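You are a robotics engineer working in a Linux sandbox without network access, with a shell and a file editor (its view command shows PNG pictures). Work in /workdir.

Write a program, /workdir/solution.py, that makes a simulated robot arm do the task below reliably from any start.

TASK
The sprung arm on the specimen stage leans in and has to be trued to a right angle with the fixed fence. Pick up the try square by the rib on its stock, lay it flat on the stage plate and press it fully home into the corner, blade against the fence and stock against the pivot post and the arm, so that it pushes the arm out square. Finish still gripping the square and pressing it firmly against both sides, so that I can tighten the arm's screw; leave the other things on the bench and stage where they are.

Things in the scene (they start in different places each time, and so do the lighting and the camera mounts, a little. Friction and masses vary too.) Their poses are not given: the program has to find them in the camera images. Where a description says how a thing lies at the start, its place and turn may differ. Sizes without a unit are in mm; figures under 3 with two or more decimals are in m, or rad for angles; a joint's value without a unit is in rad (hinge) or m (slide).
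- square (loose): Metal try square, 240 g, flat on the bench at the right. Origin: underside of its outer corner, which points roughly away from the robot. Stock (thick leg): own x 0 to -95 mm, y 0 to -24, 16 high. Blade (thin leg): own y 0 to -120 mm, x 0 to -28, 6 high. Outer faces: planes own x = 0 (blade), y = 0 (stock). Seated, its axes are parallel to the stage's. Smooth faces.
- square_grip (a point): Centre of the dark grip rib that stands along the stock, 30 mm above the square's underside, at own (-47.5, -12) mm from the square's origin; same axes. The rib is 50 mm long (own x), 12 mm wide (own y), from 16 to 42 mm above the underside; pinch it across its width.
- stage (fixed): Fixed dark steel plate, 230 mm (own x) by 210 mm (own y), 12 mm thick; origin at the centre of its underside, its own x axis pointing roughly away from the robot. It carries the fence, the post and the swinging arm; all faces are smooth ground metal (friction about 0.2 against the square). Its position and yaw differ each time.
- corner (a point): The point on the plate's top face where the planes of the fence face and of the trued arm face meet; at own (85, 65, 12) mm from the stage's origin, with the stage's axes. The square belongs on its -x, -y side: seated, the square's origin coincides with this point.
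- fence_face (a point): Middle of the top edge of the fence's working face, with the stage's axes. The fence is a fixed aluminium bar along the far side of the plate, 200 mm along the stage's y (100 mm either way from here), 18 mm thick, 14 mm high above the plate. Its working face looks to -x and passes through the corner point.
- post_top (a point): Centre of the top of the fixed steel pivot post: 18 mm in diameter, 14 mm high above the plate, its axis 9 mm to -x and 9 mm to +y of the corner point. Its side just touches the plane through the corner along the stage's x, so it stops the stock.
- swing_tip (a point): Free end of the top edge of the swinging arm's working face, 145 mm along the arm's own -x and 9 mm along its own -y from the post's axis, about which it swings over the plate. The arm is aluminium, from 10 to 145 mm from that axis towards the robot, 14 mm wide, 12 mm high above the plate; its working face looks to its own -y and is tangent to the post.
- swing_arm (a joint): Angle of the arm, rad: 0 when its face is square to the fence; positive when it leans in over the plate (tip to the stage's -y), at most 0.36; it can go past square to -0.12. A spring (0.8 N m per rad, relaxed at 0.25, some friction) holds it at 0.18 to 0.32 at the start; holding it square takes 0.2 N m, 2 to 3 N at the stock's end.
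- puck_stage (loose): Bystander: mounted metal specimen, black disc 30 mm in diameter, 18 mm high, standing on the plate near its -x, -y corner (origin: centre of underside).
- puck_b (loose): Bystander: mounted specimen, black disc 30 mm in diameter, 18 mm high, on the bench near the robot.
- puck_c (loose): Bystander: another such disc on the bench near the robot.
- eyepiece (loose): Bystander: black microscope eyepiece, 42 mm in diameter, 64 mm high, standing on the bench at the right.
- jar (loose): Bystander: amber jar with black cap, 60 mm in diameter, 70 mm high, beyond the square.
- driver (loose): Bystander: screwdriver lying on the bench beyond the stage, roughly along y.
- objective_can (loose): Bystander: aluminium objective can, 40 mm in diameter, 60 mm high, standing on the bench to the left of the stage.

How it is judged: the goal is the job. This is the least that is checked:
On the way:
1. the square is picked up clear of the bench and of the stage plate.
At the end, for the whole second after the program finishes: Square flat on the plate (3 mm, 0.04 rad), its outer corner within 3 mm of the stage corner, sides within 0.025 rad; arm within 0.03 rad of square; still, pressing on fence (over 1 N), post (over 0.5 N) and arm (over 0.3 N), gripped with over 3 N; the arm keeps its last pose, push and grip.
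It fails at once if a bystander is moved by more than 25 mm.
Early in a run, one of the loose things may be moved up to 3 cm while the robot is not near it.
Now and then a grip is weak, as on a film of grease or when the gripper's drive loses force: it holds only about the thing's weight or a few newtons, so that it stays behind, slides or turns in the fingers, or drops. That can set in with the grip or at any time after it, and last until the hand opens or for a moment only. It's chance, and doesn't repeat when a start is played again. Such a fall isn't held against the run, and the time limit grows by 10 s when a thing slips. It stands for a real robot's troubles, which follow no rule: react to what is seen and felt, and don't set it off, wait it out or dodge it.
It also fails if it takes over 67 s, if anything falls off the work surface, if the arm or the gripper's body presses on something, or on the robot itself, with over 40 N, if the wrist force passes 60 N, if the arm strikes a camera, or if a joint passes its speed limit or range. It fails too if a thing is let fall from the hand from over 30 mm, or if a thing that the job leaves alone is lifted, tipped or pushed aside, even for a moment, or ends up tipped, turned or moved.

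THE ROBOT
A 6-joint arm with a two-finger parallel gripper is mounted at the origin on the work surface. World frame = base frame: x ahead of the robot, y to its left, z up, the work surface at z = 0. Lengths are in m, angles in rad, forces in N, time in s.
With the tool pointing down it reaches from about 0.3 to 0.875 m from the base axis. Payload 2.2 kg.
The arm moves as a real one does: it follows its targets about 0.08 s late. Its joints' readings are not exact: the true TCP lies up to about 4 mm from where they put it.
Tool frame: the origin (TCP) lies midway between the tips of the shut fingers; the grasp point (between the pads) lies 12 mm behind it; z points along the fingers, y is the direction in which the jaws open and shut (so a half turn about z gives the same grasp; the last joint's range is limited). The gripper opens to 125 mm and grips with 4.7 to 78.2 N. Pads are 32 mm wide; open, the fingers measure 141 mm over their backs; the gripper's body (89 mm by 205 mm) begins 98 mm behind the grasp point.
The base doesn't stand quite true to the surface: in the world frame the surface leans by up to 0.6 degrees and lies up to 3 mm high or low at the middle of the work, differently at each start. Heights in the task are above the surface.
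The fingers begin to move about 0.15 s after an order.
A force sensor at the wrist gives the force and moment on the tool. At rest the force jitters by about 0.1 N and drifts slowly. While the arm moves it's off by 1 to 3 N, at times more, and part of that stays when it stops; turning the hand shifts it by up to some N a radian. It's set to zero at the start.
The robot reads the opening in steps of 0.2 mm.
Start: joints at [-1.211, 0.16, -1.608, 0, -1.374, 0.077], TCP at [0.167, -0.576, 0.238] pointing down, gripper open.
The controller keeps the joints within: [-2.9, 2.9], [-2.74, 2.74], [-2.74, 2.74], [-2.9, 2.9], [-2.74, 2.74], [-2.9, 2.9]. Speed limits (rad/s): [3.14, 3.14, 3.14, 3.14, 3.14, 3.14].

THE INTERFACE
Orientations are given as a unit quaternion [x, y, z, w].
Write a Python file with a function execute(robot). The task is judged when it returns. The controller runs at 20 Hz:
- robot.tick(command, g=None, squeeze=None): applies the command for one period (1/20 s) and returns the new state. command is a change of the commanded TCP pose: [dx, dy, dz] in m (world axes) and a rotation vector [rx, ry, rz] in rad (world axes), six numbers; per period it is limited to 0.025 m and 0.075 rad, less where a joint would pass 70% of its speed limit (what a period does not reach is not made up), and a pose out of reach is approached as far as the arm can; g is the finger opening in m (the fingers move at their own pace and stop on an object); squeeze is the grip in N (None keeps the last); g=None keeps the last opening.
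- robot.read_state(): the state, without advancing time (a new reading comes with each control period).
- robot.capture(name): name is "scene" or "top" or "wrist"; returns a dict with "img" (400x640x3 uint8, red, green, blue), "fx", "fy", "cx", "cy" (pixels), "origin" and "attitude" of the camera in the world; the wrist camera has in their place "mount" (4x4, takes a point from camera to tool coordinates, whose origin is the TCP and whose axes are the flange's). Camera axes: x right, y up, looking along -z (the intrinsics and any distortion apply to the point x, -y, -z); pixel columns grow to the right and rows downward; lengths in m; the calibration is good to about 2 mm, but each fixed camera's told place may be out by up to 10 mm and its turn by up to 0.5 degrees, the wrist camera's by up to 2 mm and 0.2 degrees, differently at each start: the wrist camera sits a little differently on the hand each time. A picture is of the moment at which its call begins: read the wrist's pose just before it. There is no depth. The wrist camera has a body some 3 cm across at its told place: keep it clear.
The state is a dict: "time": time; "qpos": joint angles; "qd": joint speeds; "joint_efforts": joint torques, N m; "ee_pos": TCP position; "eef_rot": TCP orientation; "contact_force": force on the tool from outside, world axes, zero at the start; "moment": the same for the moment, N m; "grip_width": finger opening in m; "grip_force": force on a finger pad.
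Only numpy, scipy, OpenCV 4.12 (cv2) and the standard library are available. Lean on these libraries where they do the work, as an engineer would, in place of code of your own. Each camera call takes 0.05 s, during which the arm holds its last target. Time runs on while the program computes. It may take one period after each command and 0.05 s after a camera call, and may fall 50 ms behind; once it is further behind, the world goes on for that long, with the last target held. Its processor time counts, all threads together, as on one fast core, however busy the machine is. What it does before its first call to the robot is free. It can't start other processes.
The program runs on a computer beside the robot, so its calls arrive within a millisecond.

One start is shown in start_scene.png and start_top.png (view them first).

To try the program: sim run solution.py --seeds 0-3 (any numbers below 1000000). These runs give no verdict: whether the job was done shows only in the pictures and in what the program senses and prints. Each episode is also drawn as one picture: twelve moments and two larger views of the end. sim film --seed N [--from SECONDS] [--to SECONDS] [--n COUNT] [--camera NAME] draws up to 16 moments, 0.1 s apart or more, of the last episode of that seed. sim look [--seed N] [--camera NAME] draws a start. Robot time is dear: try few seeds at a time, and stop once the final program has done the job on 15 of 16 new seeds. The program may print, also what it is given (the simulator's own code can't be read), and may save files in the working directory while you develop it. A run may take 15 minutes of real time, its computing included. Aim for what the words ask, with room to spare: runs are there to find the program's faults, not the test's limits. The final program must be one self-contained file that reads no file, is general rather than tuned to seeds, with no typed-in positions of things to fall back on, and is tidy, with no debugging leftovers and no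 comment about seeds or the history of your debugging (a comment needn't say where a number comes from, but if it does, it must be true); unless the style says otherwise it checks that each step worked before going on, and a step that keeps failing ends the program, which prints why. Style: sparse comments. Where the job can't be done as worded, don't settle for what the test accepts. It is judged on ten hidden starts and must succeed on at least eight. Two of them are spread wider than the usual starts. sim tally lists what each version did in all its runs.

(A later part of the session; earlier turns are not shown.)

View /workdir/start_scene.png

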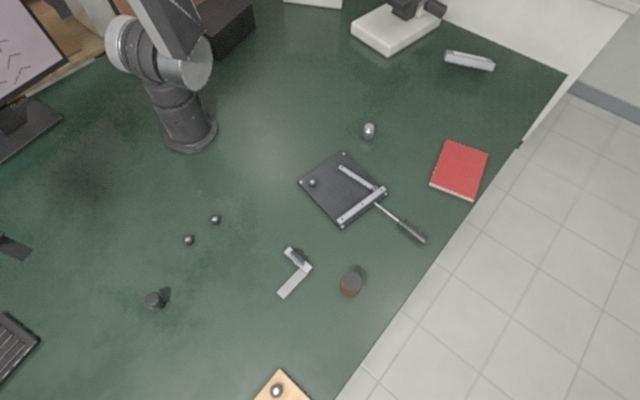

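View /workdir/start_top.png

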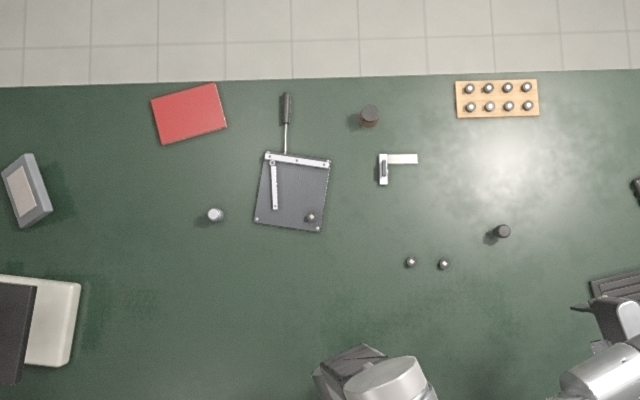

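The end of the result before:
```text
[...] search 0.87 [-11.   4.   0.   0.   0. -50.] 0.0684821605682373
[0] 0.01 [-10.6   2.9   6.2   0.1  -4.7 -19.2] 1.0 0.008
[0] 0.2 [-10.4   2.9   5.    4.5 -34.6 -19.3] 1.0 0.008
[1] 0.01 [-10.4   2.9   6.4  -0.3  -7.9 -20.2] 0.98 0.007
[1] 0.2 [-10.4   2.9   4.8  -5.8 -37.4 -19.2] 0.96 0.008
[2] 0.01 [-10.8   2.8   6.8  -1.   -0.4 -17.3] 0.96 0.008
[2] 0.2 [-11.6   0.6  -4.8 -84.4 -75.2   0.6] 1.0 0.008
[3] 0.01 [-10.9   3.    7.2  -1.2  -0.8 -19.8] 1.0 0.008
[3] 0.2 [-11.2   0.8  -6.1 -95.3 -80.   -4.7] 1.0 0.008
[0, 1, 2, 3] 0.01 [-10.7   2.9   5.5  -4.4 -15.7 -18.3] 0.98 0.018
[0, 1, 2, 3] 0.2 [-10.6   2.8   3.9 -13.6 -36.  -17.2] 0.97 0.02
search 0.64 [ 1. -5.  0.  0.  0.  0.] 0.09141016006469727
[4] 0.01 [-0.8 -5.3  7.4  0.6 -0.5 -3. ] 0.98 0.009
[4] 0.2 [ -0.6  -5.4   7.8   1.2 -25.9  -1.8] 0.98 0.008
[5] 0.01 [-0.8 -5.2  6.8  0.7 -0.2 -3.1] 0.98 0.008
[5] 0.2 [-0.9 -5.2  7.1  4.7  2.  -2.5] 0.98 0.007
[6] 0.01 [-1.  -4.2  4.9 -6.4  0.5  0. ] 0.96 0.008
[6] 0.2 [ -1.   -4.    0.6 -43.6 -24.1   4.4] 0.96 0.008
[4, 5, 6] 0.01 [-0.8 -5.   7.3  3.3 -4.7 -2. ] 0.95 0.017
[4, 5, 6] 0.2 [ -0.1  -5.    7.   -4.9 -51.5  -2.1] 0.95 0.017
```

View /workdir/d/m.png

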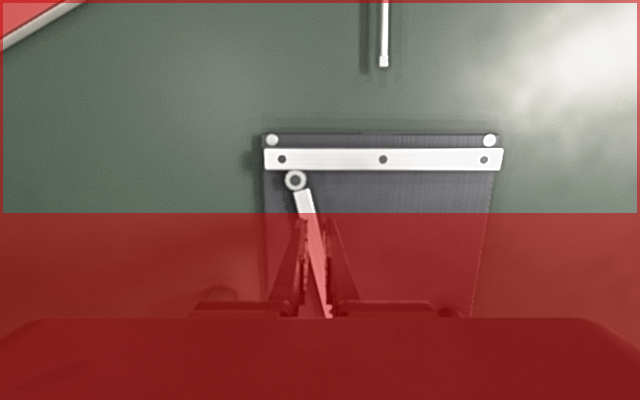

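```bash
cd /workdir; python3 - <<'E'
s=open('vis.py').read()
s=s.replace("self.clear[int(self.project(apply(tool, [0.05, 0, -0.1]))[1]):] = 0","self.clear[BODY_ROW:] = 0")
s=s.replace("PLATE = 12 * MM\n","PLATE = 12 * MM\nBODY_ROW = 295  # the gripper's body fills the wrist picture below this row\n")
open('vis.py','w').write(s)
E
cat > arm.py <<'E'


class Arm:
    def __init__(self, robot):
        self.robot = robot
        self.state = robot.read_state()

    @property
    def pose(self):
        return pose(self.state["ee_pos"], Rot.from_quat(self.state["eef_rot"]).as_matrix())

    @property
    def wrench(self):
        return np.r_[self.state["contact_force"], self.state["moment"]]

    def step(self, delta=np.zeros(6), opening=None, squeeze=None):
        self.state = self.robot.tick(delta, opening, squeeze)

    def rest(self, ticks):
        """Hold still; returns the mean wrench over the later half of the wait."""
        readings = []
        for _ in range(ticks):
            self.step()
            readings.append(self.wrench)
        return np.mean(readings[ticks // 2:], axis=0)

    def move(self, *path, speed=0.3, limit=25.0):
        """Smooth move along the poses with rounded corners; False if a force stopped it."""
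        poses = [self.pose, *path]
        total, bias = [], self.wrench[:3]
        for A, B in zip(poses, poses[1:]):
            delta = offset(A, B)
            seconds = max(np.linalg.norm(delta[:3]) / speed, np.linalg.norm(delta[3:]) / 1.1)
            u = np.linspace(0, 1, int(20 * (1.45 * seconds + 0.35)) + 1)
            steps = list(np.diff(u - np.sin(2 * np.pi * u) / (2 * np.pi) * 0.6)[:, None] * delta)
            for i in range(-(min(len(total), len(steps)) // 3), 0):
                total[i] = total[i] + steps.pop(0)
            total += steps
        for delta in total:
            self.step(delta)
            if np.linalg.norm(self.wrench[:3] - bias) > limit:
                self.step(-2 * delta)
                self.rest(4)
                return False
        self.rest(4)
        return True

    def look(self, camera="wrist"):
        self.state = self.robot.read_state()
        tool = self.pose if camera == "wrist" else None
        return View(self.robot.capture(camera), tool, self.state["grip_width"])
E
(cat vis.py arm.py; cat <<'E'
import pickle
np.set_printoptions(precision=2,suppress=True,linewidth=170)
DOWN=np.diag([1.,-1,-1])
def execute(robot):
    arm=Arm(robot); v=arm.look('top'); rec=[]
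    A=v.search(SQUARE,0,(.3,-.6),(.85,.3),np.arange(-1.5,1.5,.07))[0][1]
    B=v.search(STAGE_OUTLINE,PLATE,(.3,-.3),(.9,.6),np.arange(-.8,.8,.04))[0][1]
    arm.step(opening=.034)
    arm.move(B@pose((-.12,-.06,.12),DOWN)); v=arm.look(); y=np.arctan2(B[1,0],B[0,0])
    B=v.search(STAGE_OUTLINE,PLATE,B[:2,3]-.26,B[:2,3]+.26,y+np.arange(-.2,.2,.03))[0][1]
    B,q=fit([v],STAGE,B,.004);print(q,arm.state['time']);B=level(B)
    arm.move(A@pose((-.11,-.04,.13),DOWN)); v=arm.look(); y=np.arctan2(A[1,0],A[0,0])
    A=v.search(SQUARE,0,A[:2,3]-.2,A[:2,3]+.2,y+np.arange(-.6,.6,.05))[0][1]
    A,q=fit([v],SQUARE,A,.004);print(q);A=level(A)
    G=pose((-.042,-.012,.0205),DOWN)
    arm.move(pose((0,0,.06))@A@G); v2=arm.look()
    A,q=fit([v,v2],SQUARE,A,.004);print(q);A=level(A)
    print(arm.move(A@G,speed=.12,limit=12),offset(A@G,arm.pose)*1000)
    arm.step(opening=0,squeeze=70)
    for i in range(14): arm.step(); print(arm.state['grip_width'],arm.state['grip_force'],arm.wrench)
    H=np.linalg.inv(G)
    def inhand(tag):
        v=arm.look(); T,q=fit([v],SQUARE,v.tool@H,.01,.003); rec.append(v.img)
        print(tag,arm.state['time'],round(q,2),offset(v.tool@H,T)*1000,arm.wrench); return np.linalg.inv(v.tool)@T
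    inhand('grasp')
    arm.move(pose((0,0,.09))@arm.pose,speed=.2); H=inhand('lift')
    L=B@pose((-.012,-.044,0))
    arm.move(pose((0,0,.08))@L@G); inhand('over')
    G2=np.linalg.inv(H); G2[:3,:3]=level(G2)[:3,:3]@DOWN
    arm.move(pose((0,0,.005))@L@G2,speed=.15); inhand('low')
    w0=arm.rest(6); R=B[:3,:3]; cmd=np.zeros(6)
    def st(d):
        cmd[:]+=d; arm.step(np.r_[R@d[:3],R@d[3:]]); w=arm.wrench-w0; w=np.r_[R.T@w[:3],R.T@w[3:]]
        print(round(arm.state['time'],2),cmd*1000,offset(np.eye(4),np.linalg.inv(B)@arm.pose@H)*1000,w); return w
    e=np.eye(6)
    for i in range(60):
        if st(-e[2]*.0002)[2]>7: break
    for i in range(5): st(e[0]*0)
    for i in range(15): st(e[0]*.0005+e[1]*.0025)
    for i in range(60):
        if st(e[0]*.0002)[0]<-10: break
    for i in range(60):
        if st(e[1]*.0002)[1]<-14: break
    for i in range(20): st(e[0]*0)
    for k in (5,3,4):
        for i in range(5): st(e[k]*.001)
        for i in range(4): st(e[k]*0)
        for i in range(5): st(-e[k]*.001)
        for i in range(3): st(e[k]*0)
    inhand('end'); v=arm.look(); T,q=fit([v],STAGE,B,.004); print(q,offset(B,T)*1000, offset(T,fit([v],SQUARE,v.tool@H,.01,.003)[0])*1000)
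    cv2.imwrite('/workdir/d/m.png',np.vstack([np.hstack(rec[:2]),np.hstack(rec[3:5])])[...,::-1])
E
) > probe.py; sim run probe.py --seeds 12
```

View /workdir/d/m.png

```text
seed 12: ran (31.31 s, 0.41 s of it while the program computed)
  peaks (forces smoothed over 0.04 s; joint_speed as a share of its limit): {'wrist_N': 1.8, 'joint_speed': 0.46}
  printed:
    0.9753086419753086 5.4583
    1.0
    0.897887323943662
    True [-0.08 -0.31 -0.03 -0.15 -0.01 -0.29]
    0.033920000000000006 0.0 [ 2.63 -0.63  0.18  0.08  0.15 -0.07]
    0.033920000000000006 0.0 [ 2.39 -0.6   0.06  0.07  0.15 -0.07]
    0.028 0.0 [ 2.88 -0.58  0.76  0.07  0.13 -0.07]
    0.016960000000000003 0.0 [ 2.56 -0.87  0.37  0.08  0.13 -0.07]
    0.011680000000000001 69.92139101028442 [ 2.98 -1.97  1.11 -0.13 -0.12 -0.08]
    0.011680000000000001 69.90955352783203 [ 3.21 -1.11  0.64 -0.03 -0.09 -0.05]
    0.011680000000000001 69.92611169815063 [ 2.79 -0.81  1.08 -0.08 -0.18 -0.07]
    0.011680000000000001 69.9108338356018 [ 2.62 -0.97  0.47 -0.04 -0.06 -0.06]
    0.011840000000000002 29.52100306749344 [ 2.34 -0.78  1.22 -0.06 -0.05 -0.06]
    0.012 11.034239083528519 [ 3.4  -0.91 -0.21 -0.   -0.1  -0.05]
    0.012 9.744611084461212 [ 2.99 -0.91 -0.53 -0.01 -0.06 -0.06]
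    0.012 9.607019573450089 [ 2.96 -0.81 -0.72 -0.01 -0.06 -0.04]
    0.012 9.590364396572113 [ 3.   -0.93 -0.58 -0.01 -0.05 -0.06]
    0.012 9.589030891656876 [ 3.06 -0.81 -0.48  0.01 -0.06 -0.06]
    grasp 11.2083 1.0 [ 1.09 -0.8   0.02 -0.8   2.69 -0.5 ] [ 3.06 -0.81 -0.48  0.01 -0.06 -0.06]
    lift 12.4583 0.0 [0. 0. 0. 0. 0. 0.] [ 2.32 -0.62 -0.59  0.04  0.16 -0.07]
    over 14.7083 0.0 [0. 0. 0. 0. 0. 0.] [ 1.48 -1.91  0.16  0.03  0.01 -0.06]
    low 16.0083 0.0 [0. 0. 0. 0. 0. 0.] [ 1.22 -0.93  0.42  0.1   0.02 -0.06]
    16.41 [ 0.   0.  -0.2  0.   0.   0. ] [-11.82 -43.16   5.55   0.59  -1.16   0.78] [ 0.17  0.13  0.18  0.01 -0.   -0.02]
    16.46 [ 0.   0.  -0.4  0.   0.   0. ] [-11.83 -43.15   5.54   0.61  -1.15   0.77] [-0.01  0.08 -0.03 -0.02 -0.01 -0.01]
    16.51 [ 0.   0.  -0.6  0.   0.   0. ] [-11.87 -43.19   5.36   0.61  -1.13   0.75] [-0.12  0.05 -0.09 -0.02 -0.   -0.  ]
    16.56 [ 0.   0.  -0.8  0.   0.   0. ] [-11.71 -43.04   5.42   0.91  -1.46   0.76] [-0.07  0.11  0.32 -0.02 -0.   -0.  ]
    16.61 [ 0.  0. -1.  0.  0.  0.] [-11.49 -42.84   5.43   1.28  -1.91   0.77] [ 0.    0.26  0.25  0.01 -0.01 -0.  ]
    16.66 [ 0.   0.  -1.2  0.   0.   0. ] [-11.52 -42.88   5.19   1.22  -1.84   0.76] [ 0.22  0.24  0.12  0.01 -0.03 -0.01]
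    16.71 [ 0.   0.  -1.4  0.   0.   0. ] [-11.72 -43.06   4.77   0.9   -1.45   0.74] [ 0.16 -0.5   0.25  0.01 -0.01 -0.  ]
    16.76 [ 0.   0.  -1.6  0.   0.   0. ] [-11.93 -43.22   4.34   0.58  -1.07   0.76] [-0.04 -0.13  0.16  0.    0.01 -0.01]
    16.81 [ 0.   0.  -1.8  0.   0.   0. ] [-11.98 -43.28   4.02   0.46  -0.95   0.76] [-0.05 -0.2  -0.13 -0.01 -0.01 -0.  ]
    16.86 [ 0.  0. -2.  0.  0.  0.] [-11.97 -43.28   3.8    0.45  -0.96   0.77] [-0.14 -0.08  0.31 -0.01 -0.01 -0.  ]
    16.91 [ 0.   0.  -2.2  0.   0.   0. ] [-11.96 -43.27   3.59   0.44  -0.96   0.78] [-0.19  0.07  0.11  0.    0.01 -0.02]
    16.96 [ 0.   0.  -2.4  0.   0.   0. ] [-11.96 -43.25   3.4    0.45  -0.97   0.79] [ 0.17  0.    0.2  -0.01  0.01 -0.01]
    17.01 [ 0.   0.  -2.6  0.   0.   0. ] [-11.94 -43.25   3.2    0.47  -1.     0.75] [ 0.07 -0.16 -0.14 -0.   -0.02 -0.  ]
    17.06 [ 0.   0.  -2.8  0.   0.   0. ] [-11.94 -43.26   2.98   0.48  -0.95   0.73] [ 0.14 -0.26  0.32 -0.01  0.01 -0.02]
    17.11 [ 0.  0. -3.  0.  0.  0.] [-12.02 -43.2    2.75   0.6   -0.81   0.65] [ 0.   -0.12 -0.12 -0.01 -0.   -0.  ]
    17.16 [ 0.   0.  -3.2  0.   0.   0. ] [-12.06 -43.22   2.53   0.59  -0.73   0.63] [-0.15 -0.24 -0.19  0.01  0.01 -0.02]
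    17.21 [ 0.   0.  -3.4  0.   0.   0. ] [-12.02 -43.22   2.33   0.6   -0.75   0.58] [-0.02 -0.03  0.06  0.01  0.   -0.01]
    17.26 [ 0.   0.  -3.6  0.   0.   0. ] [-12.02 -43.21   2.14   0.61  -0.78   0.62] [ 0.03 -0.14 -0.1  -0.   -0.   -0.01]
    17.31 [ 0.   0.  -3.8  0.   0.   0. ] [-12.02 -43.18   1.96   0.65  -0.81   0.61] [-0.12  0.1  -0.33 -0.01 -0.01 -0.  ]
    17.36 [ 0.  0. -4.  0.  0.  0.] [-12.04 -43.2    1.74   0.6   -0.76   0.61] [-0.15 -0.29 -0.38 -0.02 -0.01 -0.01]
    17.41 [ 0.   0.  -4.2  0.   0.   0. ] [-12.01 -43.2    1.54   0.64  -0.79   0.58] [-0.46  0.   -0.1  -0.   -0.01 -0.01]
    17.46 [ 0.   0.  -4.4  0.   0.   0. ] [-12.05 -43.21   1.32   0.59  -0.74   0.61] [-0.37 -0.06 -0.05 -0.    0.   -0.02]
    17.51 [ 0.   0.  -4.6  0.   0.   0. ] [-12.03 -43.2    1.14   0.62  -0.77   0.59] [-0.14 -0.08 -0.07 -0.01  0.   -0.01]
    17.56 [ 0.   0.  -4.8  0.   0.   0. ] [-12.04 -43.2    0.93   0.62  -0.76   0.6 ] [-0.1   0.15 -0.03 -0.   -0.   -0.02]
    17.61 [ 0.  0. -5.  0.  0.  0.] [-12.03 -43.2    0.74   0.62  -0.77   0.6 ] [-0.1  -0.05 -0.21 -0.   -0.01 -0.01]
    17.66 [ 0.   0.  -5.2  0.   0.   0. ] [-12.03 -43.2    0.54   0.61  -0.77   0.61] [-0.23 -0.1  -0.17  0.   -0.02 -0.01]
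    17.71 [ 0.   0.  -5.4  0.   0.   0. ] [-12.02 -43.21   0.34   0.61  -0.77   0.59] [ 0.07 -0.33  0.06 -0.   -0.01 -0.01]
    17.76 [ 0.   0.  -5.6  0.   0.   0. ] [-12.04 -43.2    0.14   0.61  -0.75   0.6 ] [-0.45 -0.39 -0.1   0.01  0.01 -0.01]
    17.81 [ 0.   0.  -5.8  0.   0.   0. ] [-12.02 -43.22  -0.06   0.61  -0.78   0.6 ] [-0.28 -0.28 -0.06 -0.01  0.   -0.02]
    17.86 [ 0.  0. -6.  0.  0.  0.] [-12.03 -43.19  -0.26   0.62  -0.77   0.62] [-0.33 -0.19 -0.09 -0.01 -0.02 -0.  ]
    17.91 [ 0.   0.  -6.2  0.   0.   0. ] [-12.03 -43.21  -0.47   0.61  -0.75   0.57] [-0.08 -0.11  0.01  0.   -0.02 -0.  ]
    17.96 [ 0.   0.  -6.4  0.   0.   0. ] [-12.04 -43.22  -0.68   0.59  -0.74   0.59] [ 0.08 -0.    0.18  0.   -0.   -0.01]
    18.01 [ 0.   0.  -6.6  0.   0.   0. ] [-12.04 -43.21  -0.88   0.58  -0.75   0.63] [-0.1  -0.08  0.19  0.01 -0.02 -0.01]
    18.06 [ 0.   0.  -6.8  0.   0.   0. ] [-12.04 -43.22  -1.08   0.59  -0.75   0.61] [-0.28  0.08 -0.09 -0.01 -0.01 -0.01]
    18.11 [ 0.  0. -7.  0.  0.  0.] [-12.05 -43.2   -1.28   0.61  -0.74   0.62] [-0.31 -0.41 -0.12  0.   -0.01 -0.  ]
    18.16 [ 0.   0.  -7.2  0.   0.   0. ] [-12.03 -43.2   -1.46   0.63  -0.78   0.63] [-0.19 -0.04 -0.19 -0.01  0.    0.  ]
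    18.21 [ 0.   0.  -7.4  0.   0.   0. ] [-12.03 -43.22  -1.67   0.6   -0.76   0.57] [-0.25 -0.04  0.07  0.   -0.01  0.  ]
    18.26 [ 0.   0.  -7.6  0.   0.   0. ] [-12.02 -43.19  -1.85   0.62  -0.79   0.59] [-0.1   0.03  0.26 -0.01 -0.    0.01]
    18.31 [ 0.   0.  -7.8  0.   0.   0. ] [-12.04 -43.2   -2.07   0.61  -0.75   0.59] [-0.27  0.31 -0.18 -0.02 -0.03 -0.  ]
    18.36 [ 0.  0. -8.  0.  0.  0.] [-12.02 -43.21  -2.26   0.62  -0.78   0.59] [-0.18  0.05 -0.03 -0.   -0.03 -0.01]
    18.41 [ 0.   0.  -8.2  0.   0.   0. ] [-12.05 -43.21  -2.47   0.59  -0.74   0.62] [ 0.19  0.1   0.27  0.01 -0.   -0.01]
    18.46 [ 0.   0.  -8.4  0.   0.   0. ] [-12.03 -43.22  -2.67   0.6   -0.76   0.57] [-0.26 -0.08 -0.14 -0.   -0.02 -0.  ]
    18.51 [ 0.   0.  -8.6  0.   0.   0. ] [-12.02 -43.22  -2.86   0.59  -0.79   0.64] [-0.08  0.09 -0.31 -0.   -0.01  0.  ]
    18.56 [ 0.   0.  -8.8  0.   0.   0. ] [-12.04 -43.22  -3.08   0.57  -0.74   0.62] [-0.21 -0.3   0.05 -0.01  0.01  0.01]
    18.61 [ 0.  0. -9.  0.  0.  0.] [-12.03 -43.2   -3.25   0.62  -0.79   0.63] [-0.1  -0.59  0.25 -0.   -0.   -0.  ]
    18.66 [ 0.   0.  -9.2  0.   0.   0. ] [-12.04 -43.2   -3.47   0.6   -0.76   0.62] [ 0.04 -0.08 -0.06 -0.    0.01 -0.  ]
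    18.71 [ 0.   0.  -9.4  0.   0.   0. ] [-12.03 -43.22  -3.67   0.59  -0.77   0.59] [ 0.24  0.03  0.12  0.01  0.01 -0.02]
    18.76 [ 0.   0.  -9.6  0.   0.   0. ] [-12.02 -43.2   -3.84   0.62  -0.8    0.63] [ 0.08  0.13  0.32 -0.   -0.01 -0.02]
    18.81 [ 0.   0.  -9.8  0.   0.   0. ] [-12.03 -43.2   -4.06   0.63  -0.77   0.6 ] [ 0.07 -0.1   0.13  0.01 -0.   -0.01]
    18.86 [  0.   0. -10.   0.   0.   0.] [-12.03 -43.2   -4.27   0.6   -0.76   0.62] [ 0.07  0.09  0.13  0.01  0.01 -0.  ]
    18.91 [  0.    0.  -10.2   0.    0.    0. ] [-12.03 -43.21  -4.47   0.6   -0.78   0.62] [-0.01 -0.11  0.13 -0.    0.01 -0.02]
    18.96 [  0.    0.  -10.4   0.    0.    0. ] [-12.02 -43.21  -4.66   0.61  -0.78   0.59] [ 0.07  0.07  0.22  0.01  0.   -0.02]
    19.01 [  0.    0.  -10.6   0.    0.    0. ] [-12.04 -43.2   -4.85   0.61  -0.77   0.63] [ 0.3   0.15  0.24  0.01  0.   -0.02]
    19.06 [  0.    0.  -10.8   0.    0.    0. ] [-12.03 -43.21  -5.07   0.6   -0.78   0.62] [-0.    0.09  0.33 -0.    0.01 -0.02]
    19.11 [  0.   0. -11.   0.   0.   0.] [-12.04 -43.2   -5.27   0.61  -0.77   0.6 ] [-0.06 -0.15  0.37 -0.    0.    0.  ]
    19.16 [  0.    0.  -11.2   0.    0.    0. ] [-12.04 -43.21  -5.47   0.62  -0.75   0.6 ] [-0.16  0.15  0.24 -0.    0.   -0.01]
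    19.21 [  0.    0.  -11.4   0.    0.    0. ] [-12.03 -43.21  -5.66   0.6   -0.77   0.6 ] [ 0.03  0.45  0.14 -0.01  0.01 -0.02]
    19.26 [  0.    0.  -11.6   0.    0.    0. ] [-12.03 -43.21  -5.85   0.61  -0.78   0.6 ] [ 0.05 -0.01  0.19  0.01 -0.01 -0.01]
    19.31 [  0.    0.  -11.8   0.    0.    0. ] [-12.03 -43.2   -6.06   0.6   -0.77   0.65] [-0.1   0.28  0.17  0.   -0.01 -0.  ]
    19.36 [  0.   0. -12.   0.   0.   0.] [-12.05 -43.21  -6.29   0.59  -0.73   0.58] [-0.02  0.21  0.44  0.01 -0.01 -0.  ]
    19.41 [  0.   0. -12.   0.   0.   0.] [-12.04 -43.21  -6.47   0.59  -0.76   0.61] [ 0.1   0.35  0.25  0.01 -0.   -0.02]
    19.46 [  0.   0. -12.   0.   0.   0.] [-12.08 -43.28  -6.64   0.48  -0.64   0.58] [ 0.04  0.27  0.1  -0.02 -0.01 -0.02]
    19.51 [  0.   0. -12.   0.   0.   0.] [-12.12 -43.29  -6.66   0.46  -0.6    0.6 ] [ 0.01  0.2   0.04 -0.01  0.01 -0.01]
    19.56 [  0.   0. -12.   0.   0.   0.] [-12.06 -43.23  -6.59   0.55  -0.72   0.63] [-0.13  0.14  0.13 -0.    0.   -0.01]
    19.61 [  0.   0. -12.   0.   0.   0.] [-12.04 -43.22  -6.57   0.57  -0.75   0.62] [-0.09  0.3   0.07 -0.01 -0.   -0.  ]
    19.66 [  0.5   2.5 -12.    0.    0.    0. ] [-12.09 -43.27  -6.62   0.46  -0.64   0.3 ] [-0.2  -0.09  0.54 -0.02 -0.01 -0.01]
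    19.71 [  1.   5. -12.   0.   0.   0.] [-12.21 -42.92  -7.05  -0.22  -0.12  -0.43] [-0.39 -1.69  0.57 -0.14  0.03 -0.01]
    19.76 [  1.5   7.5 -12.    0.    0.    0. ] [-11.94 -40.67  -7.81  -0.    -0.08  -0.41] [ 0.37 -1.18 -0.76 -0.02  0.01 -0.02]
    19.81 [  2.  10. -12.   0.   0.   0.] [-11.51 -37.79  -7.94   0.18  -0.05  -0.  ] [-0.14 -0.79 -0.85 -0.    0.03 -0.01]
    19.86 [  2.5  12.5 -12.    0.    0.    0. ] [-10.65 -34.78  -7.58   0.55  -0.53   0.29] [ 0.28 -0.26 -0.13 -0.   -0.02 -0.  ]
    19.91 [  3.  15. -12.   0.   0.   0.] [ -9.89 -31.88  -7.27   0.89  -0.88   0.47] [ 0.48 -0.13 -0.23  0.   -0.02 -0.01]
    19.96 [  3.5  17.5 -12.    0.    0.    0. ] [ -9.4  -29.22  -7.14   0.83  -0.77   0.6 ] [ 0.31 -0.03  0.08 -0.   -0.01 -0.01]
    20.01 [  4.  20. -12.   0.   0.   0.] [ -8.92 -26.69  -7.06   0.74  -0.67   0.66] [ 0.18  0.36 -0.53 -0.02 -0.02 -0.01]
    20.06 [  4.5  22.5 -12.    0.    0.    0. ] [ -8.44 -24.2   -7.03   0.64  -0.58   0.68] [-0.06  0.9   0.74  0.   -0.01  0.01]
    20.11 [  5.  25. -12.   0.   0.   0.] [ -7.96 -21.69  -6.98   0.62  -0.51   0.68] [-0.83 -0.09  0.18  0.01  0.01 -0.01]
    20.16 [  5.5  27.5 -12.    0.    0.    0. ] [ -7.42 -19.19  -6.9    0.64  -0.53   0.62] [-0.04 -0.11  0.19  0.01  0.01 -0.01]
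    20.21 [  6.  30. -12.   0.   0.   0.] [ -6.88 -16.7   -6.86   0.63  -0.56   0.61] [ 0.56 -0.23  0.53 -0.02  0.01 -0.03]
    20.26 [  6.5  32.5 -12.    0.    0.    0. ] [ -6.37 -14.21  -6.81   0.63  -0.55   0.58] [ 1.2  -0.51  0.58 -0.01  0.   -0.02]
    20.31 [  7.  35. -12.   0.   0.   0.] [ -5.86 -11.71  -6.78   0.63  -0.55   0.56] [-0.25 -0.1   0.52 -0.    0.   -0.01]
    20.36 [  7.5  37.5 -12.    0.    0.    0. ] [-5.38 -9.24 -6.78  0.61 -0.48  0.52] [-0.74  0.19  0.27  0.01 -0.01 -0.02]
    20.41 [  7.7  37.5 -12.    0.    0.    0. ] [-4.82 -6.7  -6.74  0.8  -0.64  0.73] [-0.26  0.23  0.22  0.03 -0.01  0.  ]
    20.46 [  7.9  37.5 -12.    0.    0.    0. ] [-4.37 -4.84 -6.74  1.51 -1.24  1.47] [ 0.    1.01  0.24  0.15 -0.05 -0.02]
    20.51 [  8.1  37.5 -12.    0.    0.    0. ] [-4.37 -5.02 -6.76  0.92 -0.73  1.27] [ 0.03  0.53  0.1   0.01  0.   -0.01]
    20.56 [  8.3  37.5 -12.    0.    0.    0. ] [-4.33 -5.58 -6.83  0.26 -0.32  0.84] [ 0.37 -0.37 -0.04 -0.06 -0.03 -0.01]
    20.61 [  8.5  37.5 -12.    0.    0.    0. ] [-4.59 -5.41 -6.88  0.22 -0.06  1.13] [-0.1   0.   -0.25 -0.01 -0.02 -0.02]
    20.66 [  8.7  37.5 -12.    0.    0.    0. ] [-4.64 -5.18 -6.76  0.37 -0.1   1.34] [-0.46  0.48 -0.25 -0.    0.03 -0.01]
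    20.71 [  8.9  37.5 -12.    0.    0.    0. ] [-4.16 -5.14 -6.54  0.58 -0.55  1.09] [-0.06 -0.02 -0.28 -0.03 -0.03 -0.01]
    20.76 [  9.1  37.5 -12.    0.    0.    0. ] [-3.88 -4.94 -6.42  0.86 -0.78  1.38] [ 0.28 -0.15  0.03 -0.   -0.03  0.  ]
    20.81 [  9.3  37.5 -12.    0.    0.    0. ] [-3.73 -4.8  -6.42  0.97 -0.79  1.59] [-0.22  0.07 -0.3   0.01  0.02  0.  ]
    20.86 [  9.5  37.5 -12.    0.    0.    0. ] [-3.4  -4.94 -6.49  0.93 -0.81  1.44] [-0.11  0.15 -0.18  0.   -0.02 -0.01]
    20.91 [  9.7  37.5 -12.    0.    0.    0. ] [-3.14 -5.2  -6.5   0.69 -0.61  1.21] [-0.16  0.03 -0.21  0.   -0.   -0.02]
    20.96 [  9.9  37.5 -12.    0.    0.    0. ] [-2.89 -5.31 -6.55  0.64 -0.54  1.05] [ 0.09  0.2  -0.08 -0.01  0.   -0.  ]
    21.01 [ 10.1  37.5 -12.    0.    0.    0. ] [-2.59 -5.42 -6.58  0.64 -0.54  0.9 ] [-0.04  0.27 -0.01 -0.02 -0.02  0.01]
    21.06 [ 10.3  37.5 -12.    0.    0.    0. ] [-2.29 -5.5  -6.57  0.67 -0.57  0.74] [-0.07  0.06  0.05 -0.01 -0.02 -0.  ]
    21.11 [ 10.5  37.5 -12.    0.    0.    0. ] [-2.01 -5.56 -6.58  0.69 -0.59  0.61] [-0.15 -0.07  0.   -0.01  0.   -0.  ]
    21.16 [ 10.7  37.5 -12.    0.    0.    0. ] [-1.78 -5.59 -6.57  0.72 -0.59  0.56] [-0.39  0.1  -0.1  -0.01 -0.01 -0.01]
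    21.21 [ 10.9  37.5 -12.    0.    0.    0. ] [-1.53 -5.65 -6.57  0.71 -0.6   0.47] [-0.19 -0.15 -0.11 -0.02 -0.   -0.02]
    21.26 [ 11.1  37.5 -12.    0.    0.    0. ] [-1.3  -5.67 -6.57  0.71 -0.6   0.44] [-0.06  0.03 -0.05 -0.01 -0.   -0.01]
    21.31 [ 11.3  37.5 -12.    0.    0.    0. ] [-1.07 -5.68 -6.56  0.73 -0.62  0.41] [-0.22  0.17 -0.   -0.   -0.01 -0.01]
    21.36 [ 11.5  37.5 -12.    0.    0.    0. ] [-0.87 -5.68 -6.57  0.72 -0.63  0.43] [-0.26  0.27  0.17  0.   -0.02 -0.01]
    21.41 [ 11.7  37.5 -12.    0.    0.    0. ] [-0.68 -5.7  -6.58  0.71 -0.6   0.44] [-0.26  0.26  0.04 -0.01 -0.01 -0.  ]
    21.46 [ 11.9  37.5 -12.    0.    0.    0. ] [-0.48 -5.7  -6.58  0.72 -0.6   0.41] [-0.09  0.13  0.1  -0.   -0.   -0.  ]
    21.51 [ 12.1  37.5 -12.    0.    0.    0. ] [-0.26 -5.7  -6.56  0.73 -0.62  0.41] [-0.02  0.11 -0.17 -0.01 -0.01 -0.  ]
    21.56 [ 12.3  37.5 -12.    0.    0.    0. ] [-0.08 -5.7  -6.59  0.71 -0.6   0.43] [-0.3  -0.23 -0.33 -0.01 -0.02 -0.  ]
    21.61 [ 12.5  37.5 -12.    0.    0.    0. ] [ 0.15 -5.7  -6.58  0.73 -0.64  0.39] [-0.04 -0.37 -0.14 -0.01 -0.01  0.  ]
    21.66 [ 12.7  37.5 -12.    0.    0.    0. ] [ 0.32 -5.7  -6.58  0.72 -0.59  0.42] [-0.44 -0.3   0.13  0.01 -0.04  0.  ]
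    21.71 [ 12.9  37.5 -12.    0.    0.    0. ] [ 0.52 -5.69 -6.59  0.71 -0.59  0.45] [-0.3  -0.19 -0.02  0.01 -0.02 -0.  ]
    21.76 [ 13.1  37.5 -12.    0.    0.    0. ] [ 0.72 -5.68 -6.57  0.73 -0.62  0.48] [-0.31 -0.32 -0.08 -0.   -0.01 -0.02]
< truncated lines 134-179 >
...2.    0.    0.    0. ] [ 7.76 -3.58 -6.55  0.58 -0.79  0.05] [ 0.01  0.02 -0.45 -0.02  0.01 -0.  ]
    24.11 [ 19.5  40.5 -12.    0.    0.    0. ] [ 7.67 -3.26 -6.55  0.57 -0.79  0.24] [-0.22  0.   -0.34  0.01  0.02 -0.01]
    24.16 [ 19.5  40.7 -12.    0.    0.    0. ] [ 7.61 -2.99 -6.54  0.58 -0.79  0.35] [-0.29 -0.12 -0.28 -0.02  0.01 -0.  ]
    24.21 [ 19.5  40.9 -12.    0.    0.    0. ] [ 7.57 -2.73 -6.55  0.58 -0.8   0.45] [-0.16 -0.01 -0.31 -0.02  0.01 -0.  ]
    24.26 [ 19.5  41.1 -12.    0.    0.    0. ] [ 7.53 -2.48 -6.55  0.57 -0.79  0.55] [ 0.07 -0.15 -0.07 -0.   -0.01 -0.01]
    24.31 [ 19.5  41.3 -12.    0.    0.    0. ] [ 7.5  -2.25 -6.56  0.55 -0.78  0.59] [-0.27 -0.18  0.05 -0.    0.   -0.01]
    24.36 [ 19.5  41.5 -12.    0.    0.    0. ] [ 7.48 -2.02 -6.55  0.58 -0.77  0.62] [ 0.23 -0.    0.02 -0.01  0.02 -0.01]
    24.41 [ 19.5  41.7 -12.    0.    0.    0. ] [ 7.48 -1.83 -6.56  0.56 -0.77  0.63] [-0.1   0.09  0.03 -0.01 -0.01 -0.01]
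    24.46 [ 19.5  41.9 -12.    0.    0.    0. ] [ 7.46 -1.61 -6.56  0.55 -0.76  0.65] [ 0.02 -0.04 -0.04  0.   -0.01  0.01]
    24.51 [ 19.5  42.1 -12.    0.    0.    0. ] [ 7.46 -1.42 -6.57  0.56 -0.75  0.61] [ 0.25 -0.1  -0.09  0.    0.   -0.01]
    24.56 [ 19.5  42.3 -12.    0.    0.    0. ] [ 7.46 -1.21 -6.56  0.56 -0.77  0.65] [-0.01 -0.09 -0.13 -0.   -0.   -0.01]
    24.61 [ 19.5  42.5 -12.    0.    0.    0. ] [ 7.47 -1.01 -6.56  0.57 -0.77  0.64] [ 0.15 -0.13  0.13  0.02 -0.01 -0.02]
    24.66 [ 19.5  42.7 -12.    0.    0.    0. ] [ 7.48 -0.8  -6.54  0.58 -0.8   0.61] [ 0.15  0.06  0.   -0.01  0.01 -0.02]
    24.71 [ 19.5  42.9 -12.    0.    0.    0. ] [ 7.47 -0.61 -6.56  0.57 -0.77  0.61] [ 0.04 -0.09  0.26 -0.   -0.   -0.01]
    24.76 [ 19.5  43.1 -12.    0.    0.    0. ] [ 7.47 -0.41 -6.56  0.57 -0.77  0.63] [ 0.18  0.15 -0.06 -0.01  0.01 -0.  ]
    24.81 [ 19.5  43.3 -12.    0.    0.    0. ] [ 7.47 -0.2  -6.54  0.59 -0.78  0.61] [-0.28  0.04  0.16  0.02 -0.01 -0.01]
    24.86 [ 19.5  43.5 -12.    0.    0.    0. ] [ 7.46 -0.01 -6.56  0.56 -0.75  0.63] [-0.13  0.2   0.17  0.    0.   -0.01]
    24.91 [ 19.5  43.7 -12.    0.    0.    0. ] [ 7.48  0.19 -6.56  0.57 -0.79  0.63] [ 0.17  0.   -0.07 -0.01 -0.   -0.02]
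    24.96 [ 19.5  43.9 -12.    0.    0.    0. ] [ 7.47  0.38 -6.56  0.56 -0.77  0.6 ] [ 0.01  0.22 -0.25  0.   -0.01 -0.01]
    25.01 [ 19.5  44.1 -12.    0.    0.    0. ] [ 7.47  0.57 -6.57  0.54 -0.77  0.62] [-0.    0.13 -0.24  0.    0.    0.  ]
    25.06 [ 19.5  44.3 -12.    0.    0.    0. ] [ 7.46  0.77 -6.57  0.54 -0.74  0.59] [-0.26 -0.05 -0.23 -0.01 -0.   -0.02]
    25.11 [ 19.5  44.5 -12.    0.    0.    0. ] [ 7.48  0.99 -6.55  0.58 -0.79  0.61] [ 0.03 -0.14 -0.22 -0.    0.01 -0.01]
    25.16 [ 19.5  44.7 -12.    0.    0.    0. ] [ 7.47  1.16 -6.56  0.55 -0.74  0.56] [-0.07  0.21 -0.06 -0.01 -0.   -0.02]
    25.21 [ 19.5  44.9 -12.    0.    0.    0. ] [ 7.48  1.38 -6.55  0.58 -0.77  0.57] [ 0.15  0.1  -0.34  0.01 -0.   -0.  ]
    25.26 [ 19.5  45.1 -12.    0.    0.    0. ] [ 7.48  1.58 -6.55  0.57 -0.78  0.61] [-0.18 -0.05 -0.06 -0.   -0.01 -0.  ]
    25.31 [ 19.5  45.3 -12.    0.    0.    0. ] [ 7.48  1.78 -6.54  0.59 -0.79  0.58] [-0.07 -0.2  -0.2   0.01 -0.01  0.  ]
    25.36 [ 19.5  45.5 -12.    0.    0.    0. ] [ 7.48  1.97 -6.55  0.57 -0.77  0.6 ] [-0.02 -0.38 -0.36  0.   -0.02 -0.01]
    25.41 [ 19.5  45.7 -12.    0.    0.    0. ] [ 7.46  2.19 -6.57  0.56 -0.76  0.63] [ 0.14 -0.17 -0.4   0.01  0.   -0.01]
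    25.46 [ 19.5  45.9 -12.    0.    0.    0. ] [ 7.47  2.39 -6.54  0.57 -0.78  0.61] [ 0.   -0.54 -0.25  0.01 -0.01 -0.  ]
    25.51 [ 19.5  46.1 -12.    0.    0.    0. ] [ 7.49  2.57 -6.55  0.56 -0.79  0.59] [-0.33 -0.19  0.18  0.01 -0.01 -0.01]
    25.56 [ 19.5  46.3 -12.    0.    0.    0. ] [ 7.47  2.78 -6.57  0.55 -0.76  0.63] [-0.22 -0.07  0.13 -0.   -0.01 -0.01]
    25.61 [ 19.5  46.5 -12.    0.    0.    0. ] [ 7.47  2.98 -6.56  0.56 -0.77  0.61] [-0.08  0.06  0.03 -0.01 -0.01  0.  ]
    25.66 [ 19.5  46.7 -12.    0.    0.    0. ] [ 7.46  3.18 -6.55  0.57 -0.77  0.6 ] [-0.11  0.19  0.13 -0.01  0.01 -0.  ]
    25.71 [ 19.5  46.9 -12.    0.    0.    0. ] [ 7.47  3.38 -6.57  0.57 -0.75  0.56] [-0.29  0.18 -0.01 -0.02 -0.01  0.  ]
    25.76 [ 19.5  47.1 -12.    0.    0.    0. ] [ 7.47  3.57 -6.57  0.56 -0.76  0.58] [-0.18 -0.24 -0.22 -0.01 -0.   -0.01]
    25.81 [ 19.5  47.3 -12.    0.    0.    0. ] [ 7.47  3.78 -6.55  0.56 -0.78  0.61] [-0.41  0.15 -0.01  0.01 -0.01  0.01]
    25.86 [ 19.5  47.5 -12.    0.    0.    0. ] [ 7.47  3.99 -6.55  0.58 -0.78  0.61] [-0.29  0.16 -0.07 -0.01 -0.01 -0.01]
    25.91 [ 19.5  47.7 -12.    0.    0.    0. ] [ 7.48  4.18 -6.55  0.58 -0.78  0.6 ] [-0.35  0.32 -0.05 -0.   -0.02  0.01]
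    25.96 [ 19.5  47.9 -12.    0.    0.    0. ] [ 7.47  4.39 -6.56  0.56 -0.77  0.63] [-0.32  0.16 -0.22 -0.02 -0.   -0.02]
    26.01 [ 19.5  48.1 -12.    0.    0.    0. ] [ 7.46  4.57 -6.56  0.55 -0.75  0.62] [-0.31  0.08 -0.07 -0.   -0.01  0.01]
    26.06 [ 19.5  48.3 -12.    0.    0.    0. ] [ 7.47  4.78 -6.55  0.57 -0.76  0.59] [-0.39  0.25 -0.01 -0.01 -0.02 -0.01]
    26.11 [ 19.5  48.5 -12.    0.    0.    0. ] [ 7.47  4.99 -6.55  0.57 -0.77  0.62] [ 0.25 -0.01 -0.21 -0.   -0.01 -0.01]
    26.16 [ 19.5  48.7 -12.    0.    0.    0. ] [ 7.46  5.19 -6.55  0.56 -0.77  0.65] [ 0.19  0.11  0.29 -0.01  0.02 -0.  ]
    26.21 [ 19.5  48.9 -12.    0.    0.    0. ] [ 7.46  5.36 -6.57  0.54 -0.73  0.58] [-0.03 -0.06  0.15 -0.01 -0.    0.01]
    26.26 [ 19.5  49.1 -12.    0.    0.    0. ] [ 7.47  5.59 -6.56  0.59 -0.77  0.61] [-0.   -0.05  0.05 -0.    0.01 -0.03]
    26.31 [ 19.5  49.3 -12.    0.    0.    0. ] [ 7.46  5.78 -6.57  0.57 -0.74  0.58] [-0.25 -0.03  0.22 -0.   -0.01 -0.02]
    26.36 [ 19.5  49.5 -12.    0.    0.    0. ] [ 7.46  6.   -6.54  0.59 -0.78  0.61] [-0.06 -0.2   0.04 -0.    0.01 -0.02]
    26.41 [ 19.5  49.5 -12.    0.    0.    0. ] [ 7.47  6.18 -6.57  0.55 -0.77  0.64] [-0.16 -0.23 -0.48  0.02  0.   -0.01]
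    26.46 [ 19.5  49.5 -12.    0.    0.    0. ] [ 7.46  6.33 -6.57  0.62 -0.78  0.68] [-0.01 -0.06 -0.14  0.01 -0.   -0.01]
    26.51 [ 19.5  49.5 -12.    0.    0.    0. ] [ 7.46  6.34 -6.55  0.6  -0.81  0.71] [ 0.04 -0.1  -0.19  0.01  0.   -0.01]
    26.56 [ 19.5  49.5 -12.    0.    0.    0. ] [ 7.49  6.3  -6.57  0.59 -0.8   0.62] [ 0.32 -0.23 -0.16  0.   -0.02 -0.01]
    26.61 [ 19.5  49.5 -12.    0.    0.    0. ] [ 7.47  6.3  -6.56  0.59 -0.79  0.64] [ 0.03 -0.11  0.17  0.   -0.01 -0.02]
    26.66 [ 19.5  49.5 -12.    0.    0.    0. ] [ 7.46  6.31 -6.57  0.57 -0.78  0.66] [-0.01 -0.19  0.05  0.   -0.02 -0.02]
    26.71 [ 19.5  49.5 -12.    0.    0.    0. ] [ 7.46  6.33 -6.57  0.59 -0.79  0.68] [ 0.02 -0.26 -0.16  0.    0.01 -0.02]
    26.76 [ 19.5  49.5 -12.    0.    0.    0. ] [ 7.48  6.29 -6.57  0.58 -0.79  0.63] [-0.13 -0.24 -0.19 -0.01 -0.02 -0.01]
    26.81 [ 19.5  49.5 -12.    0.    0.    0. ] [ 7.47  6.32 -6.56  0.6  -0.8   0.65] [ 0.04 -0.12 -0.04  0.    0.01 -0.01]
    26.86 [ 19.5  49.5 -12.    0.    0.    0. ] [ 7.47  6.33 -6.55  0.61 -0.8   0.67] [-0.15 -0.38  0.04  0.    0.   -0.01]
    26.91 [ 19.5  49.5 -12.    0.    0.    0. ] [ 7.49  6.32 -6.55  0.62 -0.81  0.64] [-0.09 -0.44  0.12 -0.   -0.01 -0.03]
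    26.96 [ 19.5  49.5 -12.    0.    0.    0. ] [ 7.46  6.31 -6.57  0.59 -0.77  0.65] [-0.06 -0.04 -0.18 -0.   -0.   -0.  ]
    27.01 [ 19.5  49.5 -12.    0.    0.    0. ] [ 7.49  6.33 -6.55  0.62 -0.81  0.63] [ 0.08 -0.27 -0.13  0.01  0.   -0.01]
    27.06 [ 19.5  49.5 -12.    0.    0.    0. ] [ 7.46  6.31 -6.57  0.59 -0.78  0.64] [-0.02 -0.01  0.07  0.01 -0.01  0.  ]
    27.11 [ 19.5  49.5 -12.    0.    0.    0. ] [ 7.48  6.33 -6.55  0.6  -0.81  0.68] [-0.09 -0.08 -0.01 -0.01  0.   -0.01]
    27.16 [ 19.5  49.5 -12.    0.    0.    0. ] [ 7.47  6.32 -6.57  0.58 -0.8   0.67] [-0.05 -0.05  0.05 -0.01  0.01 -0.  ]
    27.21 [ 19.5  49.5 -12.    0.    0.    0. ] [ 7.47  6.33 -6.56  0.62 -0.8   0.65] [ 0.1  -0.05 -0.11  0.01 -0.   -0.01]
    27.26 [ 19.5  49.5 -12.    0.    0.    0. ] [ 7.47  6.32 -6.56  0.6  -0.8   0.65] [ 0.01 -0.07 -0.17 -0.01 -0.   -0.01]
    27.31 [ 19.5  49.5 -12.    0.    0.    0. ] [ 7.49  6.31 -6.55  0.61 -0.81  0.63] [ 0.11 -0.07 -0.12 -0.01 -0.01 -0.01]
    27.36 [ 19.5  49.5 -12.    0.    0.    0. ] [ 7.47  6.33 -6.56  0.6  -0.81  0.69] [-0.07 -0.02 -0.06 -0.01  0.   -0.01]
    27.41 [ 19.5  49.5 -12.    0.    0.    1. ] [ 7.47  6.32 -6.56  0.61 -0.78  0.63] [-0.01  0.   -0.05 -0.01  0.    0.  ]
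    27.46 [ 19.5  49.5 -12.    0.    0.    2. ] [ 7.46  6.31 -6.57  0.6  -0.76  0.64] [-0.12  0.12 -0.04 -0.   -0.01 -0.01]
    27.51 [ 19.5  49.5 -12.    0.    0.    3. ] [ 7.47  6.37 -6.57  0.63 -0.79  1.56] [-0.06 -0.01 -0.06 -0.01 -0.   -0.01]
    27.56 [ 19.5  49.5 -12.    0.    0.    4. ] [ 7.44  6.4  -6.56  0.6  -0.8   2.7 ] [-0.   -0.18 -0.2  -0.    0.01 -0.02]
    27.61 [ 19.5  49.5 -12.    0.    0.    5. ] [ 7.44  6.46 -6.56  0.6  -0.81  3.81] [-0.16 -0.11 -0.08 -0.01 -0.   -0.01]
    27.66 [ 19.5  49.5 -12.    0.    0.    5. ] [ 7.43  6.49 -6.56  0.61 -0.81  4.76] [-0.06 -0.04 -0.21 -0.01 -0.01 -0.  ]
    27.71 [ 19.5  49.5 -12.    0.    0.    5. ] [ 7.42  6.5  -6.57  0.59 -0.78  5.15] [-0.18 -0.23 -0.1  -0.01 -0.    0.  ]
    27.76 [ 19.5  49.5 -12.    0.    0.    5. ] [ 7.44  6.5  -6.55  0.6  -0.83  5.37] [-0.22 -0.17 -0.06  0.   -0.02 -0.01]
    27.81 [ 19.5  49.5 -12.    0.    0.    5. ] [ 7.42  6.5  -6.56  0.58 -0.79  5.44] [-0.18 -0.19  0.01 -0.02 -0.01 -0.  ]
    27.86 [ 19.5  49.5 -12.    0.    0.    4. ] [ 7.42  6.52 -6.56  0.61 -0.79  5.46] [ 0.02 -0.1  -0.21 -0.   -0.01 -0.03]
    27.91 [ 19.5  49.5 -12.    0.    0.    3. ] [ 7.43  6.52 -6.54  0.63 -0.81  5.44] [-0.07 -0.12 -0.09  0.01 -0.   -0.01]
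    27.96 [ 19.5  49.5 -12.    0.    0.    2. ] [ 7.42  6.49 -6.57  0.6  -0.8   4.66] [-0.24 -0.31  0.11 -0.01 -0.02 -0.02]
    28.01 [ 19.5  49.5 -12.    0.    0.    1. ] [ 7.45  6.44 -6.54  0.62 -0.82  3.56] [-0.05 -0.03 -0.11 -0.01 -0.   -0.01]
    28.06 [ 19.5  49.5 -12.    0.    0.    0. ] [ 7.45  6.39 -6.56  0.6  -0.8   2.47] [ 0.04 -0.1  -0.08 -0.   -0.01 -0.  ]
    28.11 [ 19.5  49.5 -12.    0.    0.    0. ] [ 7.46  6.35 -6.57  0.6  -0.78  1.53] [ 0.01 -0.06 -0.16  0.01 -0.   -0.01]
    28.16 [ 19.5  49.5 -12.    0.    0.    0. ] [ 7.46  6.32 -6.57  0.58 -0.79  1.09] [-0.05 -0.07  0.06 -0.   -0.02 -0.01]
    28.21 [ 19.5  49.5 -12.    0.    0.    0. ] [ 7.48  6.35 -6.55  0.63 -0.81  0.9 ] [-0.07 -0.38  0.09 -0.01  0.01 -0.02]
    28.26 [ 19.5  49.5 -12.    1.    0.    0. ] [ 7.47  6.32 -6.56  0.59 -0.79  0.88] [ 0.01 -0.14  0.14 -0.   -0.   -0.01]
    28.31 [ 19.5  49.5 -12.    2.    0.    0. ] [ 7.47  6.35 -6.55  0.62 -0.81  0.88] [ 0.01 -0.15  0.02  0.01 -0.01 -0.03]
    28.36 [ 19.5  49.5 -12.    3.    0.    0. ] [ 7.37  6.43 -6.58  0.9  -0.54  1.15] [ 0.04 -0.2   0.03 -0.01 -0.   -0.03]
    28.41 [ 19.5  49.5 -12.    4.    0.    0. ] [ 7.06  6.68 -6.6   1.59  0.06  1.55] [ 0.27  0.06 -0.2  -0.    0.01 -0.02]
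    28.46 [ 19.5  49.5 -12.    5.    0.    0. ] [ 6.87  7.09 -6.41  2.76  0.13  2.04] [-0.05 -0.21  0.22 -0.01  0.01 -0.01]
    28.51 [ 19.5  49.5 -12.    5.    0.    0. ] [ 6.95  7.48 -6.24  4.37 -0.36  2.18] [-0.25  0.14  0.02  0.01 -0.02 -0.01]
    28.56 [ 19.5  49.5 -12.    5.    0.    0. ] [ 7.08  7.3  -6.17  4.94 -0.56  1.92] [-0.06 -0.1   0.18 -0.    0.   -0.  ]
    28.61 [ 19.5  49.5 -12.    5.    0.    0. ] [ 7.13  7.05 -6.26  5.01 -0.57  1.73] [ 0.17  0.18 -0.23 -0.02  0.   -0.03]
    28.66 [ 19.5  49.5 -12.    5.    0.    0. ] [ 7.14  6.9  -6.35  5.1  -0.53  1.52] [ 0.04  0.04  0.05  0.    0.01 -0.01]
    28.71 [ 19.5  49.5 -12.    4.    0.    0. ] [ 7.16  6.77 -6.42  5.14 -0.5   1.35] [ 0.15  0.09 -0.11 -0.01 -0.01 -0.02]
    28.76 [ 19.5  49.5 -12.    3.    0.    0. ] [ 7.2   6.73 -6.43  5.1  -0.51  1.28] [ 0.19 -0.02  0.21 -0.01 -0.01 -0.02]
    28.81 [ 19.5  49.5 -12.    2.    0.    0. ] [ 7.17  6.79 -6.4   5.18 -0.52  0.75] [-0.17  0.03  0.2  -0.01 -0.01 -0.02]
    28.86 [ 19.5  49.5 -12.    1.    0.    0. ] [ 7.22  6.73 -6.37  5.01 -0.7   0.05] [-0.4   0.11  0.19  0.01  0.03 -0.02]
    28.91 [ 19.5  49.5 -12.    0.    0.    0. ] [ 7.55  6.33 -6.38  4.06 -1.26 -0.37] [-0.03  0.01  0.26 -0.   -0.02 -0.  ]
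    28.96 [ 19.5  49.5 -12.    0.    0.    0. ] [ 7.59  5.7  -6.57  2.38 -1.   -0.63] [-0.09 -0.2  -0.   -0.03 -0.01 -0.02]
    29.01 [ 19.5  49.5 -12.    0.    0.    0. ] [ 7.49  5.4  -6.83  1.36 -0.54 -0.76] [ 0.06 -0.12  0.06 -0.04 -0.01 -0.02]
    29.06 [ 19.5  49.5 -12.    0.    0.    0. ] [ 7.48  5.36 -6.9   1.05 -0.35 -0.85] [-0.09  0.06  0.24 -0.01 -0.    0.  ]
    29.11 [ 19.5  49.5 -12.    0.    1.    0. ] [ 7.64  5.45 -6.77  1.04 -0.49 -0.8 ] [ 0.21  0.12  0.04 -0.01 -0.   -0.01]
    29.16 [ 19.5  49.5 -12.    0.    2.    0. ] [ 7.71  5.48 -6.66  0.73 -0.19 -0.83] [-0.09 -0.19  0.09 -0.02 -0.    0.01]
    29.21 [ 19.5  49.5 -12.    0.    3.    0. ] [ 7.8   5.63 -6.58  0.36  0.24 -0.35] [ 0.06 -0.28  0.   -0.01  0.   -0.02]
    29.26 [ 19.5  49.5 -12.    0.    4.    0. ] [ 7.87  5.76 -6.57 -0.1   0.76  0.57] [ 0.42 -0.01  0.04 -0.01 -0.02  0.01]
    29.31 [ 19.5  49.5 -12.    0.    5.    0. ] [ 7.73  6.04 -6.59 -0.01  1.8   0.94] [ 0.22  0.19  0.13 -0.01 -0.02 -0.01]
    29.36 [ 19.5  49.5 -12.    0.    5.    0. ] [ 7.39  6.38 -6.7   0.14  3.07  1.22] [ 0.02  0.15  0.29  0.   -0.   -0.  ]
    29.41 [ 19.5  49.5 -12.    0.    5.    0. ] [ 7.26  6.59 -6.79  0.32  3.65  1.31] [-0.15  0.22  0.29  0.02 -0.02 -0.  ]
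    29.46 [ 19.5  49.5 -12.    0.    5.    0. ] [ 7.21  6.55 -6.82  0.25  3.87  1.38] [-0.31  0.01  0.    0.   -0.02  0.  ][ WARN:0@13.676] global loadsave.cpp:1063 imwrite_ Unsupported depth image for selected encoder is fallbacked to CV_8U.
    
    29.51 [ 19.5  49.5 -12.    0.    5.    0. ] [ 7.17  6.53 -6.81  0.22  3.98  1.39] [-0.35 -0.14  0.07 -0.01 -0.03 -0.01]
    29.56 [ 19.5  49.5 -12.    0.    4.    0. ] [ 7.13  6.6  -6.81  0.32  4.01  1.41] [-0.41  0.3  -0.16 -0.   -0.01 -0.  ]
    29.61 [ 19.5  49.5 -12.    0.    3.    0. ] [ 7.14  6.6  -6.8   0.32  3.99  1.41] [-0.09  0.07  0.05 -0.01 -0.02 -0.01]
    29.66 [ 19.5  49.5 -12.    0.    2.    0. ] [ 7.17  6.52 -6.82  0.3   4.    0.81] [-0.02 -0.17 -0.11 -0.02 -0.02 -0.01]
    29.71 [ 19.5  49.5 -12.    0.    1.    0. ] [ 7.22  6.51 -6.77  0.47  3.72 -0.03] [-0.75  0.04 -0.39 -0.   -0.01  0.  ]
    29.76 [ 19.5  49.5 -12.    0.    0.    0. ] [ 7.65  6.44 -6.59  0.75  2.15 -0.36] [-0.3   0.14 -0.26 -0.01  0.01 -0.01]
    29.81 [ 19.5  49.5 -12.    0.    0.    0. ] [ 7.99  6.15 -6.5   0.77  0.71 -0.65] [-0.1  -0.14 -0.12 -0.02 -0.01 -0.01]
    29.86 [ 19.5  49.5 -12.    0.    0.    0. ] [ 7.97  5.83 -6.51  0.54  0.25 -0.75] [-0.03  0.03 -0.12 -0.03 -0.01 -0.  ]
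    29.91 [ 19.5  49.5 -12.    0.    0.    0. ] [ 7.91  5.75 -6.57  0.52  0.1  -0.78] [-0.19 -0.38 -0.1  -0.01 -0.01 -0.01]
    end 29.9083 0.0 [0. 0. 0. 0. 0. 0.] [ 0.68 -1.61  0.13  0.08  0.03 -0.06]
    0.9625 [-0.2   0.77 -1.63 -1.28  0.13  2.04] [ 9.1   3.32 -4.91  1.85 -0.37 -2.73]
seed 12 drawn, picture: /workdir/pics/film_4_12.png
1 run
```

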